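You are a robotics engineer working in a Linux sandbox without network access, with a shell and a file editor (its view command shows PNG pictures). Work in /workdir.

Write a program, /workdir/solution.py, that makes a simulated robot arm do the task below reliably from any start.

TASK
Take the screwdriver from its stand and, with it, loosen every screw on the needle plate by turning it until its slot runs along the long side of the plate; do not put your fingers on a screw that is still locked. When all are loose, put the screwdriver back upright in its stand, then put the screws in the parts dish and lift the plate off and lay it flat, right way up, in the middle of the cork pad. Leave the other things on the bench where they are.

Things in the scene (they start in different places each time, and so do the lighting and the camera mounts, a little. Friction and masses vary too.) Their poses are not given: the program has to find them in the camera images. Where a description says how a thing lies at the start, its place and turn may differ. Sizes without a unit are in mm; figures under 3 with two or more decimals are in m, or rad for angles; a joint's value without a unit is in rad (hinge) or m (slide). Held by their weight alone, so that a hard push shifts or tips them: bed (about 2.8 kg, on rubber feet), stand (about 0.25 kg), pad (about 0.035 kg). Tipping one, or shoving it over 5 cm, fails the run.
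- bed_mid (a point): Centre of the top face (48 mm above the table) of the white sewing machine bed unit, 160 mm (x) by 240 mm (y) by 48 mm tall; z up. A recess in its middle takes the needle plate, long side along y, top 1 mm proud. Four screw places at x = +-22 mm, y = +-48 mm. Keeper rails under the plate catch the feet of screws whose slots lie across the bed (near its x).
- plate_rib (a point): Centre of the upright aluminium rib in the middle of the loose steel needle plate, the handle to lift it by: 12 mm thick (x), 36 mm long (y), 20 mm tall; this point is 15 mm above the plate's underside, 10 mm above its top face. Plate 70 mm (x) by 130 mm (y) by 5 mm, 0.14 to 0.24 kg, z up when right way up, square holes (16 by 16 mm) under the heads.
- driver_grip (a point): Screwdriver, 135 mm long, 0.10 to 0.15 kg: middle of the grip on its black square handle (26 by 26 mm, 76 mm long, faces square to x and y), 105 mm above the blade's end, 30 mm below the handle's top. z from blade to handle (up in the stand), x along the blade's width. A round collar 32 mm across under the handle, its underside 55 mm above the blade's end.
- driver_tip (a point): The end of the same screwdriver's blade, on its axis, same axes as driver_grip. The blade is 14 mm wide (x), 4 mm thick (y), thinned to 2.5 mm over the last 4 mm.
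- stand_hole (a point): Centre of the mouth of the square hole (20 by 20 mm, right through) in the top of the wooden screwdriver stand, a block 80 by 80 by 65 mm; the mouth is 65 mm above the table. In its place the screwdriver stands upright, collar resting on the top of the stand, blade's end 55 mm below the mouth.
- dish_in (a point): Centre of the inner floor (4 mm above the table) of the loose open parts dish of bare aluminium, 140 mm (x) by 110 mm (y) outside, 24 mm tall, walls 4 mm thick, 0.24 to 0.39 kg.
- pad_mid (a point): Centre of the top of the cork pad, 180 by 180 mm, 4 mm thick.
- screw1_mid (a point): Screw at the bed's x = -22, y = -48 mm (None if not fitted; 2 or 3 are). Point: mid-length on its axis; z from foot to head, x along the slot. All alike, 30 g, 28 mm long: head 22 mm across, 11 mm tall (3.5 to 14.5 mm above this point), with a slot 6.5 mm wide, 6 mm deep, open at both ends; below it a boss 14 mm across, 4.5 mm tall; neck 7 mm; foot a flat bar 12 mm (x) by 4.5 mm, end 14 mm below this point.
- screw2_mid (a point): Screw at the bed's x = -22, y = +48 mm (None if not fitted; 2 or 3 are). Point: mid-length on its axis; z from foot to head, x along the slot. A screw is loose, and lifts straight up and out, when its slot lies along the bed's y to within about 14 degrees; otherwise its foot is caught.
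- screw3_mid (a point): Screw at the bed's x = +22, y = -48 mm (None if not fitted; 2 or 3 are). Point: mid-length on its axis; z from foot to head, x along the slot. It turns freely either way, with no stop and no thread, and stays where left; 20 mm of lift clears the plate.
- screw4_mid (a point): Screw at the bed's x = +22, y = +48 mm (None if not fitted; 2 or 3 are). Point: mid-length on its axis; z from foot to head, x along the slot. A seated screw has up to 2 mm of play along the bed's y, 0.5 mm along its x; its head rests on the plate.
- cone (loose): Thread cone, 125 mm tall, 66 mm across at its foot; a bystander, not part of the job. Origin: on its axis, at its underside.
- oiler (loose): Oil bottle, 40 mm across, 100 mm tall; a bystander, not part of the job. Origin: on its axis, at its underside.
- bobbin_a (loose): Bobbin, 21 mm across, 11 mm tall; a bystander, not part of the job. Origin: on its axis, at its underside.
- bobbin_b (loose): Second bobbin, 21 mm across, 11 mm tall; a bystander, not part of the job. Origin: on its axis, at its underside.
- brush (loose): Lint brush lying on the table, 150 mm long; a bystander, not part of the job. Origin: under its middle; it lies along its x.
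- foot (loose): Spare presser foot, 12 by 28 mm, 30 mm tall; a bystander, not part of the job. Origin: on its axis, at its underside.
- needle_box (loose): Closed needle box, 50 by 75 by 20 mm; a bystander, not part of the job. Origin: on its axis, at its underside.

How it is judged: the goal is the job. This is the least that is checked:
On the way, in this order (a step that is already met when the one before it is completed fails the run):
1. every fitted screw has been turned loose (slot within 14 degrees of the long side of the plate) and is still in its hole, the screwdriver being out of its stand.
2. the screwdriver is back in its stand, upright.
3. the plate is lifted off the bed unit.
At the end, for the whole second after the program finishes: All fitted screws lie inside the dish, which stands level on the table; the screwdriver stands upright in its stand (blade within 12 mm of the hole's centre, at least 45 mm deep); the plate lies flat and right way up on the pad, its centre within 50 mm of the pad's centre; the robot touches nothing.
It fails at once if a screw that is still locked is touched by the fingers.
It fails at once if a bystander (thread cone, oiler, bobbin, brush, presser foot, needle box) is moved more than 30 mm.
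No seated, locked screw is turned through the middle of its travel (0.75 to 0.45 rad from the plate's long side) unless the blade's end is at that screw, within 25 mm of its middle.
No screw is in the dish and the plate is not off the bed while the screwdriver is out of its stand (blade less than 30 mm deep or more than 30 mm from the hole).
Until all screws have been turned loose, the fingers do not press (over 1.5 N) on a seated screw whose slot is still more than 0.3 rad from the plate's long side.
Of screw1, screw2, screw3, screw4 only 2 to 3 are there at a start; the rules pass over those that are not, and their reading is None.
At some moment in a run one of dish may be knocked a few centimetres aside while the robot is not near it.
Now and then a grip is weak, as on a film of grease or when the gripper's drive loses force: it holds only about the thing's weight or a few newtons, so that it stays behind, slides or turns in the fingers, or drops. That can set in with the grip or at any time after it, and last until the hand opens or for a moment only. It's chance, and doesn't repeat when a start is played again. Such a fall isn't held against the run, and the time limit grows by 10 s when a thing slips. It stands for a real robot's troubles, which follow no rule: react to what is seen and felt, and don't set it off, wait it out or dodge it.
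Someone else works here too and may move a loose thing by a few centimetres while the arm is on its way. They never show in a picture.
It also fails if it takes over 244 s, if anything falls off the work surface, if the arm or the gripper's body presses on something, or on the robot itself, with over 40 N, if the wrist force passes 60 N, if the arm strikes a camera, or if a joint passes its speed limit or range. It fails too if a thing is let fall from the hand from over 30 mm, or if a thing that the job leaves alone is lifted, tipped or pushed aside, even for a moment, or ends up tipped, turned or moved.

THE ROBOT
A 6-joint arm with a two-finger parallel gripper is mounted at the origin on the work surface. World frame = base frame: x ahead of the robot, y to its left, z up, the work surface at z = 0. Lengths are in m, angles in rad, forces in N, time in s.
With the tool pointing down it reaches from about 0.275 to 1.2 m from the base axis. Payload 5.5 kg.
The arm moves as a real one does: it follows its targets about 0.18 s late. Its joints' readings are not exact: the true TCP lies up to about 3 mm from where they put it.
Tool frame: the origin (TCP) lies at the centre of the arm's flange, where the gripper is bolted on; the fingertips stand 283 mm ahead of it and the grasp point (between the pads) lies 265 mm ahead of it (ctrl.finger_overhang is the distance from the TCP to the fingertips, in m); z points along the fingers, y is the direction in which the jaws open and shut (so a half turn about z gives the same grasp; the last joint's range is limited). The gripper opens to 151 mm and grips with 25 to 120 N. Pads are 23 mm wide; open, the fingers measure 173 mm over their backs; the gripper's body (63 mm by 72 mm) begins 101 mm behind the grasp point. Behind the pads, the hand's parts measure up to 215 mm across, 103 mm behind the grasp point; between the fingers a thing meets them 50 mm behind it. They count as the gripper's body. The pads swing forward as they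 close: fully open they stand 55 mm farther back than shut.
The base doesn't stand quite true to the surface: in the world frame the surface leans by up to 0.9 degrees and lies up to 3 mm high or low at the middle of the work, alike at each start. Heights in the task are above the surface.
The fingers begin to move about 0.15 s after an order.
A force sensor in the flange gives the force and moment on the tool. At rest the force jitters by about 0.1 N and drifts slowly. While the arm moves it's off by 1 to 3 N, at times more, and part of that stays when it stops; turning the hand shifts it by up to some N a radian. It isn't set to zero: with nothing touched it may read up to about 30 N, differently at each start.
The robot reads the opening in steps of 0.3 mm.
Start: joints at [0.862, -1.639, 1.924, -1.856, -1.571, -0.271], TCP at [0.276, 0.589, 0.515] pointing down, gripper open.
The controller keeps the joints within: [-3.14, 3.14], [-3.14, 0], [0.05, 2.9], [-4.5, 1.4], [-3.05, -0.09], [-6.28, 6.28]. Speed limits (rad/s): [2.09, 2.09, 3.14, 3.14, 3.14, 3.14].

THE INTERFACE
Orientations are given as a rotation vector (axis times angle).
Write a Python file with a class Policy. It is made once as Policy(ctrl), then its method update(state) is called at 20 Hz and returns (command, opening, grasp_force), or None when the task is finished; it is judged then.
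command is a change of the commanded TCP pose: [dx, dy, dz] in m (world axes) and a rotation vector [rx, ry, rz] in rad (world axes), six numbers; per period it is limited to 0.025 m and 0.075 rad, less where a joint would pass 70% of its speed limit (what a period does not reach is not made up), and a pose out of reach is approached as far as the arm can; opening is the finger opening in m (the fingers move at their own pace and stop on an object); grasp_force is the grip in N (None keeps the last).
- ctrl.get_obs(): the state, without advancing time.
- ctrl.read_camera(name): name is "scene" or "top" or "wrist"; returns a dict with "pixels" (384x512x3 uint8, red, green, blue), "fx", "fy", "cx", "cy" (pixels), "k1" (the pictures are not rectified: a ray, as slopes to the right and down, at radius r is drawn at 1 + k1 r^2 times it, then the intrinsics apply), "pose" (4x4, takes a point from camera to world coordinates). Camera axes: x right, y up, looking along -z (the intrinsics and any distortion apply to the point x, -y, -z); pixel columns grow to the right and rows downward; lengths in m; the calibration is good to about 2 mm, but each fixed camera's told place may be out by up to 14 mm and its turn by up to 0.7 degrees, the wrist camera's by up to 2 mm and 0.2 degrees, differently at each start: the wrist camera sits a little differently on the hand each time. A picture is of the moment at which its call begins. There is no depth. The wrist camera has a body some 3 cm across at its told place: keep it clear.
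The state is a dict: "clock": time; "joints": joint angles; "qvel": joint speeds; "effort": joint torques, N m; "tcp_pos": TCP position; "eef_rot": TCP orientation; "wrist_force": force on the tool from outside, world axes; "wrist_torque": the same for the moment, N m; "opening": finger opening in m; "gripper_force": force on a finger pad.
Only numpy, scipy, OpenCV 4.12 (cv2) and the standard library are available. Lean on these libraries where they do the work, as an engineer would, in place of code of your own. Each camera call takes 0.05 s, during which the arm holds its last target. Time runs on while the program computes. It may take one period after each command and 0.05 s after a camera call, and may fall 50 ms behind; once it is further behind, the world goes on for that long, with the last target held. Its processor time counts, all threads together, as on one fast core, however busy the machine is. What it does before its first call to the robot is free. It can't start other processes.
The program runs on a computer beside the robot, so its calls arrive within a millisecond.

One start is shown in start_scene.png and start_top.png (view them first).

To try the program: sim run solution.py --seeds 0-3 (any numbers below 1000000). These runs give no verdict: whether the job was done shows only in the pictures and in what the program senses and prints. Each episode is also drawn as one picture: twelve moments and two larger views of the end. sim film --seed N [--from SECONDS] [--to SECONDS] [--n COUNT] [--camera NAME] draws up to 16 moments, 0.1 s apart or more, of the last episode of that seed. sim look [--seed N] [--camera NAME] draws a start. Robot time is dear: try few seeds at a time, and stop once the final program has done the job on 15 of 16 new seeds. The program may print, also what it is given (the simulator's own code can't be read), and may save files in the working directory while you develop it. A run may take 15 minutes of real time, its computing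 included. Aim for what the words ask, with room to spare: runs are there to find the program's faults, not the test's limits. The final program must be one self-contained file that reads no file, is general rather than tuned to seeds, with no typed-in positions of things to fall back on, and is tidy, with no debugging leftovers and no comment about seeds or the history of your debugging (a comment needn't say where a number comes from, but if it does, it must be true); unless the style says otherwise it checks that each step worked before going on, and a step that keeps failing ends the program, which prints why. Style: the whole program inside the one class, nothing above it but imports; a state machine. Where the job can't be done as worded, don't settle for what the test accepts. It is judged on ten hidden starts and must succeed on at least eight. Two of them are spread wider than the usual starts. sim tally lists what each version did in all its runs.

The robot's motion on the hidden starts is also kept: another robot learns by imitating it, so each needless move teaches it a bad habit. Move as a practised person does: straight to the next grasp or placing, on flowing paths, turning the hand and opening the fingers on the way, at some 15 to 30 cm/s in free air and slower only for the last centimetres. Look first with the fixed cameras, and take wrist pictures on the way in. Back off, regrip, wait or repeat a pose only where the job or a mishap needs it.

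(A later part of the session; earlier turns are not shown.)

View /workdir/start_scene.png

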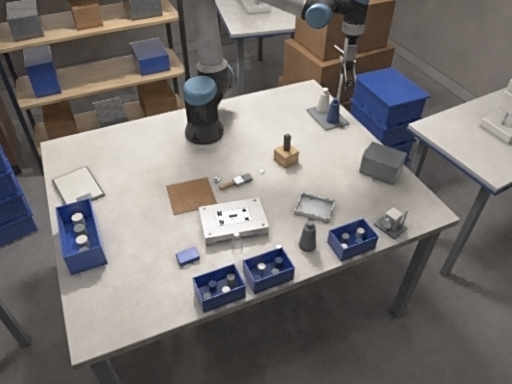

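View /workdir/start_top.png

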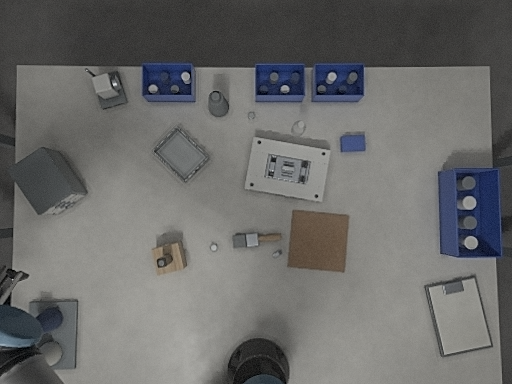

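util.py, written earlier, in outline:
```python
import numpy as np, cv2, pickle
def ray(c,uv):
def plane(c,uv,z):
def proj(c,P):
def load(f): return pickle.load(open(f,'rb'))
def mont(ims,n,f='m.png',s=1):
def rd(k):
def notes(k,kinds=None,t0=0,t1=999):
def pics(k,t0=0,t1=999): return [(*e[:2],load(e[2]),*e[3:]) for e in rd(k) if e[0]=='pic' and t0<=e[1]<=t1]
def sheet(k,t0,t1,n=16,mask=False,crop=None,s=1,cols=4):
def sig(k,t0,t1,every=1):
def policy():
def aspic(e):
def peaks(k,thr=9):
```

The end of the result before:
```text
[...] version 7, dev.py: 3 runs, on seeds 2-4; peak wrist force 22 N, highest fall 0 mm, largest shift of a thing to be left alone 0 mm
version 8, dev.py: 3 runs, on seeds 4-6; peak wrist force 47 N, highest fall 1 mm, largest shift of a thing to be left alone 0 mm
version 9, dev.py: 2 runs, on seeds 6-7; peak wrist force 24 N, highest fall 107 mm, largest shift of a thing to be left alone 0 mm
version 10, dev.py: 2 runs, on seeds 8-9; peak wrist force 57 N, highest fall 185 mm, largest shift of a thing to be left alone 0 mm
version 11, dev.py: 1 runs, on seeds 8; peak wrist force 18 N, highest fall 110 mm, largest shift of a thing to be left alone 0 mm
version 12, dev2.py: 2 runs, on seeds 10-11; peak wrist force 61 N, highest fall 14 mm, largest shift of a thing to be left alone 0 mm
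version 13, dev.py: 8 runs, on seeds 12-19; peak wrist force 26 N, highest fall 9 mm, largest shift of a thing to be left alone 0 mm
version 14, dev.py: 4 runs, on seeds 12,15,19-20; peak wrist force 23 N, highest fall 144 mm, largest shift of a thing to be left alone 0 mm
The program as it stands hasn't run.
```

```bash
cd /workdir && sed -n 1250,1330p solution.py; python -c "
from util import *
notes(23,['rows','mind','state'],26,33)
print()
notes(25,['rows','mind','state','grip','return','news','match'],14,60)
sheet(25,17.5,19.8,8,mask=True)"
```

View /workdir/m.png

```text
            angle, offset, contrast = self.find_slot(picture, np.r_[screw.place, self.HEAD_TOP])
            self.note("place", screw.place, round(angle, 3), round(offset * 1000, 2), round(contrast, 2), round(hole, 2), round(smear * 1000, 1))
            if contrast > 0.22:
                distance = np.linalg.norm(head[12, 12] - self.eye(picture)[1])
                screw.votes += 1.01
                screw.slots.append((angle, offset, distance ** -4 / (1 + (smear / 0.0005) ** 2)))

    def find_slot(self, picture, centre):
        """Angle, sideways offset and contrast of the dark bar across a screw's head."""
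        step = 0.00025
        angles = np.arange(0, np.pi, np.pi / 36)[:, None, None]
        along, across = np.linspace(-0.007, 0.007, 8)[:, None], np.arange(-40, 41) * step
        points = centre + np.stack([along * np.cos(angles) - across * np.sin(angles),
                                    along * np.sin(angles) + across * np.cos(angles), 0 * (angles + along + across)], -1)
        colours = self.sample(picture, self.world("bed", points.reshape(-1, len(across), 3)))[0]
        light = np.log(self.brightness(colours) + 10).reshape(len(angles), len(along), -1).mean(1)
        inside, beside = cv2.blur(light, (21, 1)), cv2.blur(light, (9, 1))
        middle = np.arange(28, 53)
        contrast = np.minimum(beside[:, middle - 19], beside[:, middle + 19]) - inside[:, middle]
        i, j = np.unravel_index(contrast.argmax(), contrast.shape)
        angle, offset = float(angles[i, 0, 0]), across[middle[j]]
        stations = np.linspace(-0.0075, 0.0075, 11)
        for _ in range(2):
            c, s = np.cos(angle), np.sin(angle)
            marks = np.array([(*(centre + (t * c - offset * s, t * s + offset * c, 0)), angle + np.pi / 2, 0.0065)
                              for t in stations])
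            shift, found, _, _ = self.find_marks(picture, "bed", marks, 0.0015)
            if found.sum() < 6:
                return angle, offset, 0.0
            turn, move = np.polyfit(stations[found], shift[found], 1)
            angle, offset = angle + turn, offset + move
        return angle, offset, float(contrast[i, j])

    def driver_edges(self, picture, slide, swing):
        """Where the collar's front edge and the handle's top rear edge show, after a slide and a swing in the fingers."""
        points = self.in_hand([(0.016, 0, 0.050), (-0.012, 0, -0.028)], slide, swing)
        return self.project(picture, self.seen_frame(picture, "fingers", points), on_hand=True)

    def driver_rows(self, picture, bias, leeway):
        """How many rows those two edges lie from their computed places; a clear edge near `bias` is preferred."""
        offsets = []
        for k, (u, row) in enumerate(self.driver_edges(picture, self.driver.slide, self.driver.swing)):
            u, rows = int(round(u)), int(round(row)) + np.arange(-35, 36)
            strip = picture.pixels[rows][:, np.r_[u - 7:u - 3, u + 4:u + 8]].mean((1, 2))
            slope = (2 * k - 1) * gaussian_filter1d(np.log(strip + 30), 1.0, order=1)
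            i = np.clip(np.argmax(slope * (1 + 2 * (np.abs(rows - row - bias[k]) < leeway))), 1, len(rows) - 2)
            a, b, c = slope[i - 1:i + 2]
            offsets.append(rows[i] + np.clip(0.5 * (a - c) / min(a - 2 * b + c, -1e-6), -1, 1) - row)
        return np.array(offsets)

    def driver_slipped(self, picture):
        """True when two pictures in a row show that the screwdriver has moved in the fingers; notes where to."""
        driver = self.driver
        if driver.bias is None:
            return False
        moved = self.driver_rows(picture, driver.bias, 1.6) - driver.bias
        self.note("rows", moved)
        driver.doubts = driver.doubts + 1 if abs(moved[1]) > 2 or (abs(moved[0]) > 2.5 and abs(moved[1]) > 1) else 0
        if driver.doubts < 2:
            return False
        rows = self.driver_edges(picture, driver.slide, driver.swing)[:, 1] + moved
        driver.slide, driver.swing = least_squares(
            lambda shift: self.driver_edges(picture, *shift)[:, 1] - rows, (0.0, 0.0),
            bounds=((-0.02, -0.3), (0.045, 0.3)), x_scale=(0.01, 0.1), max_nfev=10).x
        self.overhang = driver.reach[2] + driver.slide - self.PAD_MIDDLE
        return True

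    def blade_glint(self, picture):
        """How much the spot just past the collar, where only a lengthwise blade shows, differs from its sides."""
        edge = self.driver_edges(picture, self.driver.slide, self.driver.swing)[0]
        u, v = int(round(edge[0])), int(round(edge[1] + self.driver.bias[0]))
        strip = cv2.blur(np.log(picture.pixels[v - 5:v - 1, u - 9:u + 10].mean(0) + 10), (1, 2))
        left, right = strip[4:-4] - strip[:-8], strip[4:-4] - strip[8:]
        glint = float((np.minimum(np.abs(left), np.abs(right)) * (left * right > 0))[3:-3].max())
        self.note("glint", round(glint, 2))
        return glint
26.02 state seat_blade
27.22 rows [1.2808 0.0875]
27.22 state turn_screw
27.52 rows [0.8157 0.1395]
27.82 rows [0.8691 0.0492]
28.12 rows [ 0.8986 -0.0626]
28.42 rows [0.9846 0.024 ]
28.72 rows [1.0142 0.0565]
29.02 rows [0.9737 0.1244]
29.32 rows [0.8574 0.513 ]
29.62 rows [0.9224 0.5238]
29.62 state return_driver
29.77 rows [0.9535 0.5647]
29.92 rows [1.0041 0.9495]
30.07 rows [1.0217 0.6593]
30.22 rows [0.9685 0.5474]
30.37 rows [0.8191 0.5804]
30.52 rows [0.7324 0.5354]
30.67 rows [0.8857 0.5562]
30.82 rows [0.6897 0.7309]
30.97 rows [0.7344 0.5593]
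31.12 rows [  0.7295 -28.7363]
31.27 rows [  0.6655 -28.7831]
31.32 rows [ 0.3782 -1.3718]
31.32 state mind_driver
31.42 rows [ 0.5003 -1.3296]
31.52 rows [ 0.3939 -1.4034]
31.62 rows [ 0.6048 -1.3095]
31.72 rows [ 0.7416 -1.3116]
31.77 mind 0.04499999999825843 -0.12604339012733043 0.025284 30.36994457244873
31.77 state return_driver

14.75 rows [1.4082 0.0612]
14.75 state turn_screw
15.05 rows [0.7427 0.17  ]
15.35 rows [0.6918 0.2152]
15.65 rows [0.5529 0.4758]
15.95 rows [0.2665 2.1199]
16.25 rows [0.3402 0.648 ]
16.55 rows [0.4716 0.3848]
16.85 rows [0.6969 0.2254]
17.15 rows [0.6742 0.1137]
17.45 rows [0.7078 0.0883]
17.65 rows [0.7515 0.152 ]
17.85 rows [0.3451 0.1556]
18.05 rows [0.3864 0.0966]
18.25 rows [0.5516 0.1889]
18.45 rows [0.4393 0.3197]
18.65 rows [0.4522 0.5264]
18.85 rows [ 0.4095 17.578 ]
19.05 rows [  0.3799 -28.2138]
19.1 rows [ 0.2976 -0.8937]
19.1 state mind_driver
19.2 rows [ 0.3354 -0.8771]
19.3 rows [ 0.2912 -0.9252]
19.4 rows [ 0.3936 -0.9273]
19.5 rows [ 0.3838 -0.8727]
19.55 mind 0.044999996876064687 -0.1269843064636891 0.025284 29.833805859088898
19.6 rows [ 0.3934 -0.8828]
19.6 state return_driver
19.75 rows [ 0.3868 -0.9578]
19.9 rows [ 0.2098 -0.9164]
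20.05 rows [ 0.2749 -0.931 ]
20.2 rows [ 0.2755 -0.9496]
20.35 rows [ 0.3067 -1.0052]
20.5 rows [ 0.2852 -0.9939]
20.65 rows [ 0.2912 -1.0316]
20.8 rows [ 0.5081 -1.0581]
20.95 rows [ 0.2471 -1.077 ]
21.1 rows [ 0.255  -1.1279]
21.25 rows [ 0.2574 -1.1561]
21.4 rows [ 0.3213 -1.1378]
21.55 rows [ 0.7046 -1.1804]
25.4 return 0.007691585494095543
25.7 match handle 0.19 [0.0056 0.0049 0.7185]
25.7 state take_driver
25.9 match handle 0.16 [0.0063 0.0021 0.    ]
26.1 match handle 0.18 [0.0063 0.0014 0.    ]
26.5 match handle 0.08 [ 0.0077 -0.0021  0.    ]
28.25 grip 0.0
28.75 match handle 0.03 [ 0.0077 -0.007   0.    ]
28.95 match handle 0.06 [ 0.0063 -0.0063  0.    ]
29.15 match handle 0.05 [ 0.0035 -0.0049  0.    ]
29.35 match handle 0.06 [ 0.0077 -0.0042  0.    ]
29.55 match handle 0.07 [ 0.0077 -0.0028  0.    ]
29.75 match handle 0.07 [ 0.0077 -0.0021  0.    ]
29.95 match handle 0.07 [ 0.0077 -0.0021  0.    ]
30.05 state search
32.9 match bed 0.49 [-0.006 -0.012  0.   ]
32.9 match dish 0.49 [-0.021  0.015  0.   ]
32.9 news {'middle': array([0.4507, 0.2174]), 'heading': np.float64(3.665191429188092), 'support': np.float64(0.0)}
32.9 state take_fallen_driver
36.11 match fallen handle 0.32 [ 0.001   0.     -0.0713]
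39.76 grip 0.0
40.01 state search
44.11 match bed 0.49 [-0.006 -0.012  0.   ]
44.11 match dish 0.49 [-0.006 -0.012  0.   ]
44.11 news {'middle': array([0.4507, 0.2174]), 'heading': np.float64(3.665191429188092), 'support': np.float64(0.0)}
44.11 state take_fallen_driver
47.35 match fallen handle 0.32 [ 0.001   0.     -0.0713]
50.95 grip 0.0
51.2 state search
55.3 match bed 0.49 [-0.006 -0.012  0.   ]
55.3 match dish 0.5 [-0.006 -0.012  0.   ]
55.3 news {'middle': array([0.4507, 0.2174]), 'heading': np.float64(3.665191429188092), 'support': np.float64(0.0)}
55.3 state take_fallen_driver
58.5 match fallen handle 0.32 [ 0.001   0.     -0.0713]
```

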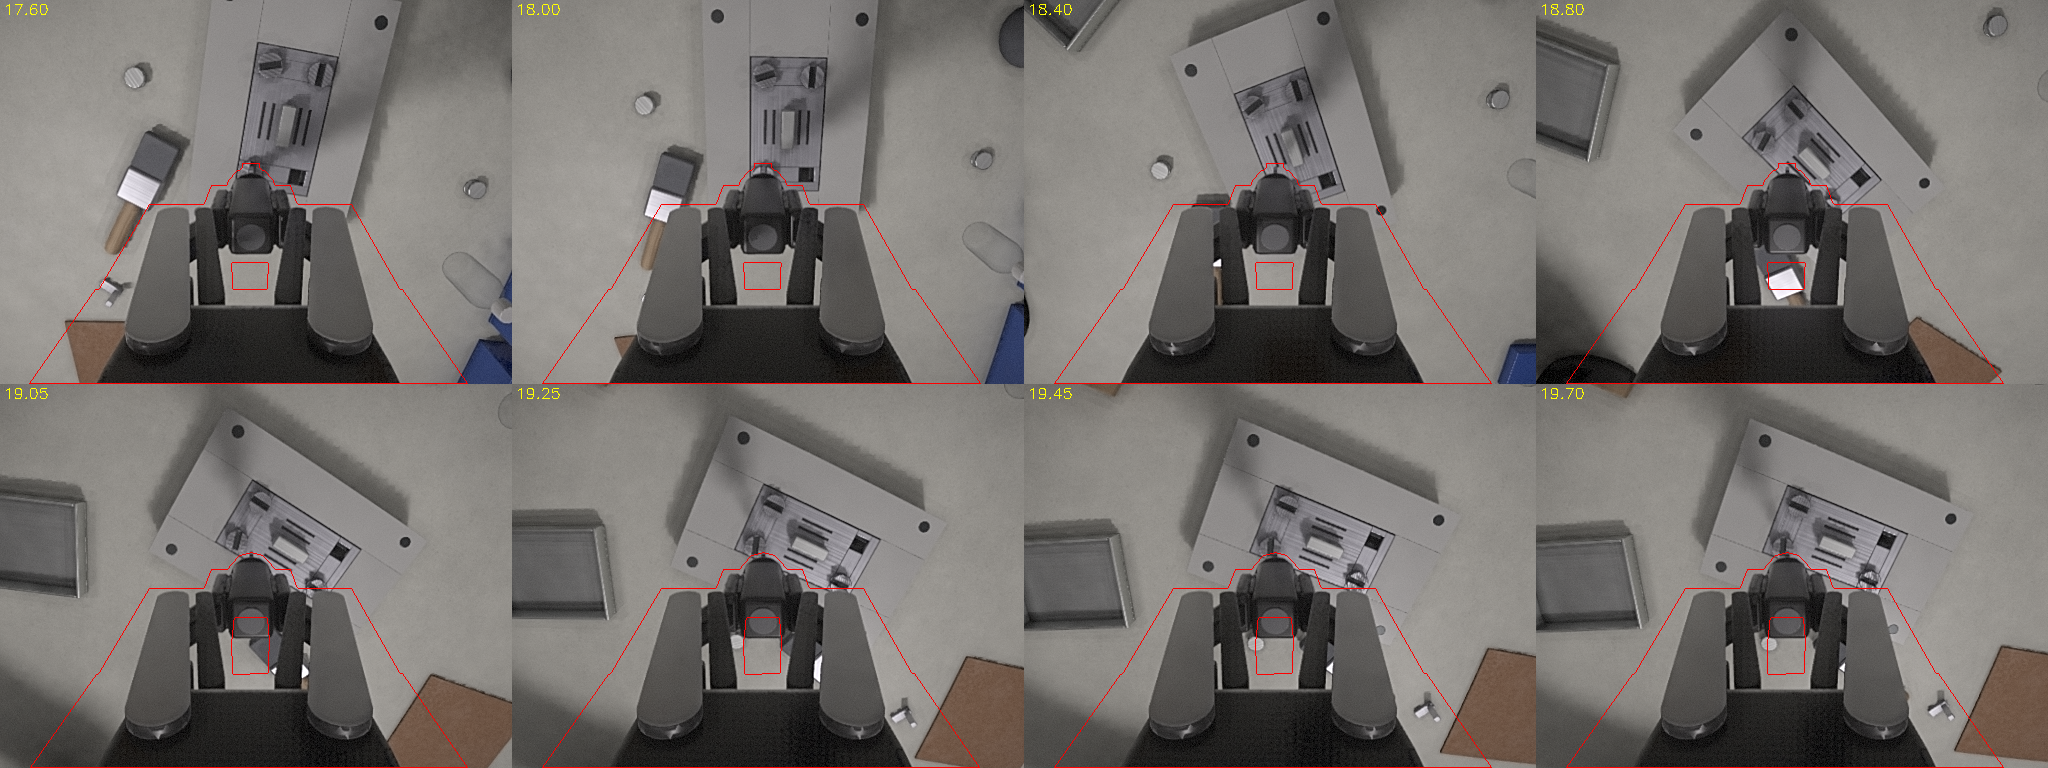

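```bash
cd /workdir && python -c "
from util import *
ims=[]
for k in range(15,27):
    P=[e for e in rd(k) if e[0]=='pic' and e[4]=='driver' and 'wrist' in e[2]]
    for i in np.linspace(0,len(P)-1,12).astype(int):
        im=load(P[i][2])['pixels'][150:290,205:300].astype(float)
        im=(255*(im/255)**0.6).astype(np.uint8); im=np.ascontiguousarray(im)
        cv2.putText(im,f'{k}:{P[i][1]:.1f}',(1,10),0,.35,(255,255,0)); ims.append(im)
mont(ims,24,s=1)
"
```

View /workdir/m.png

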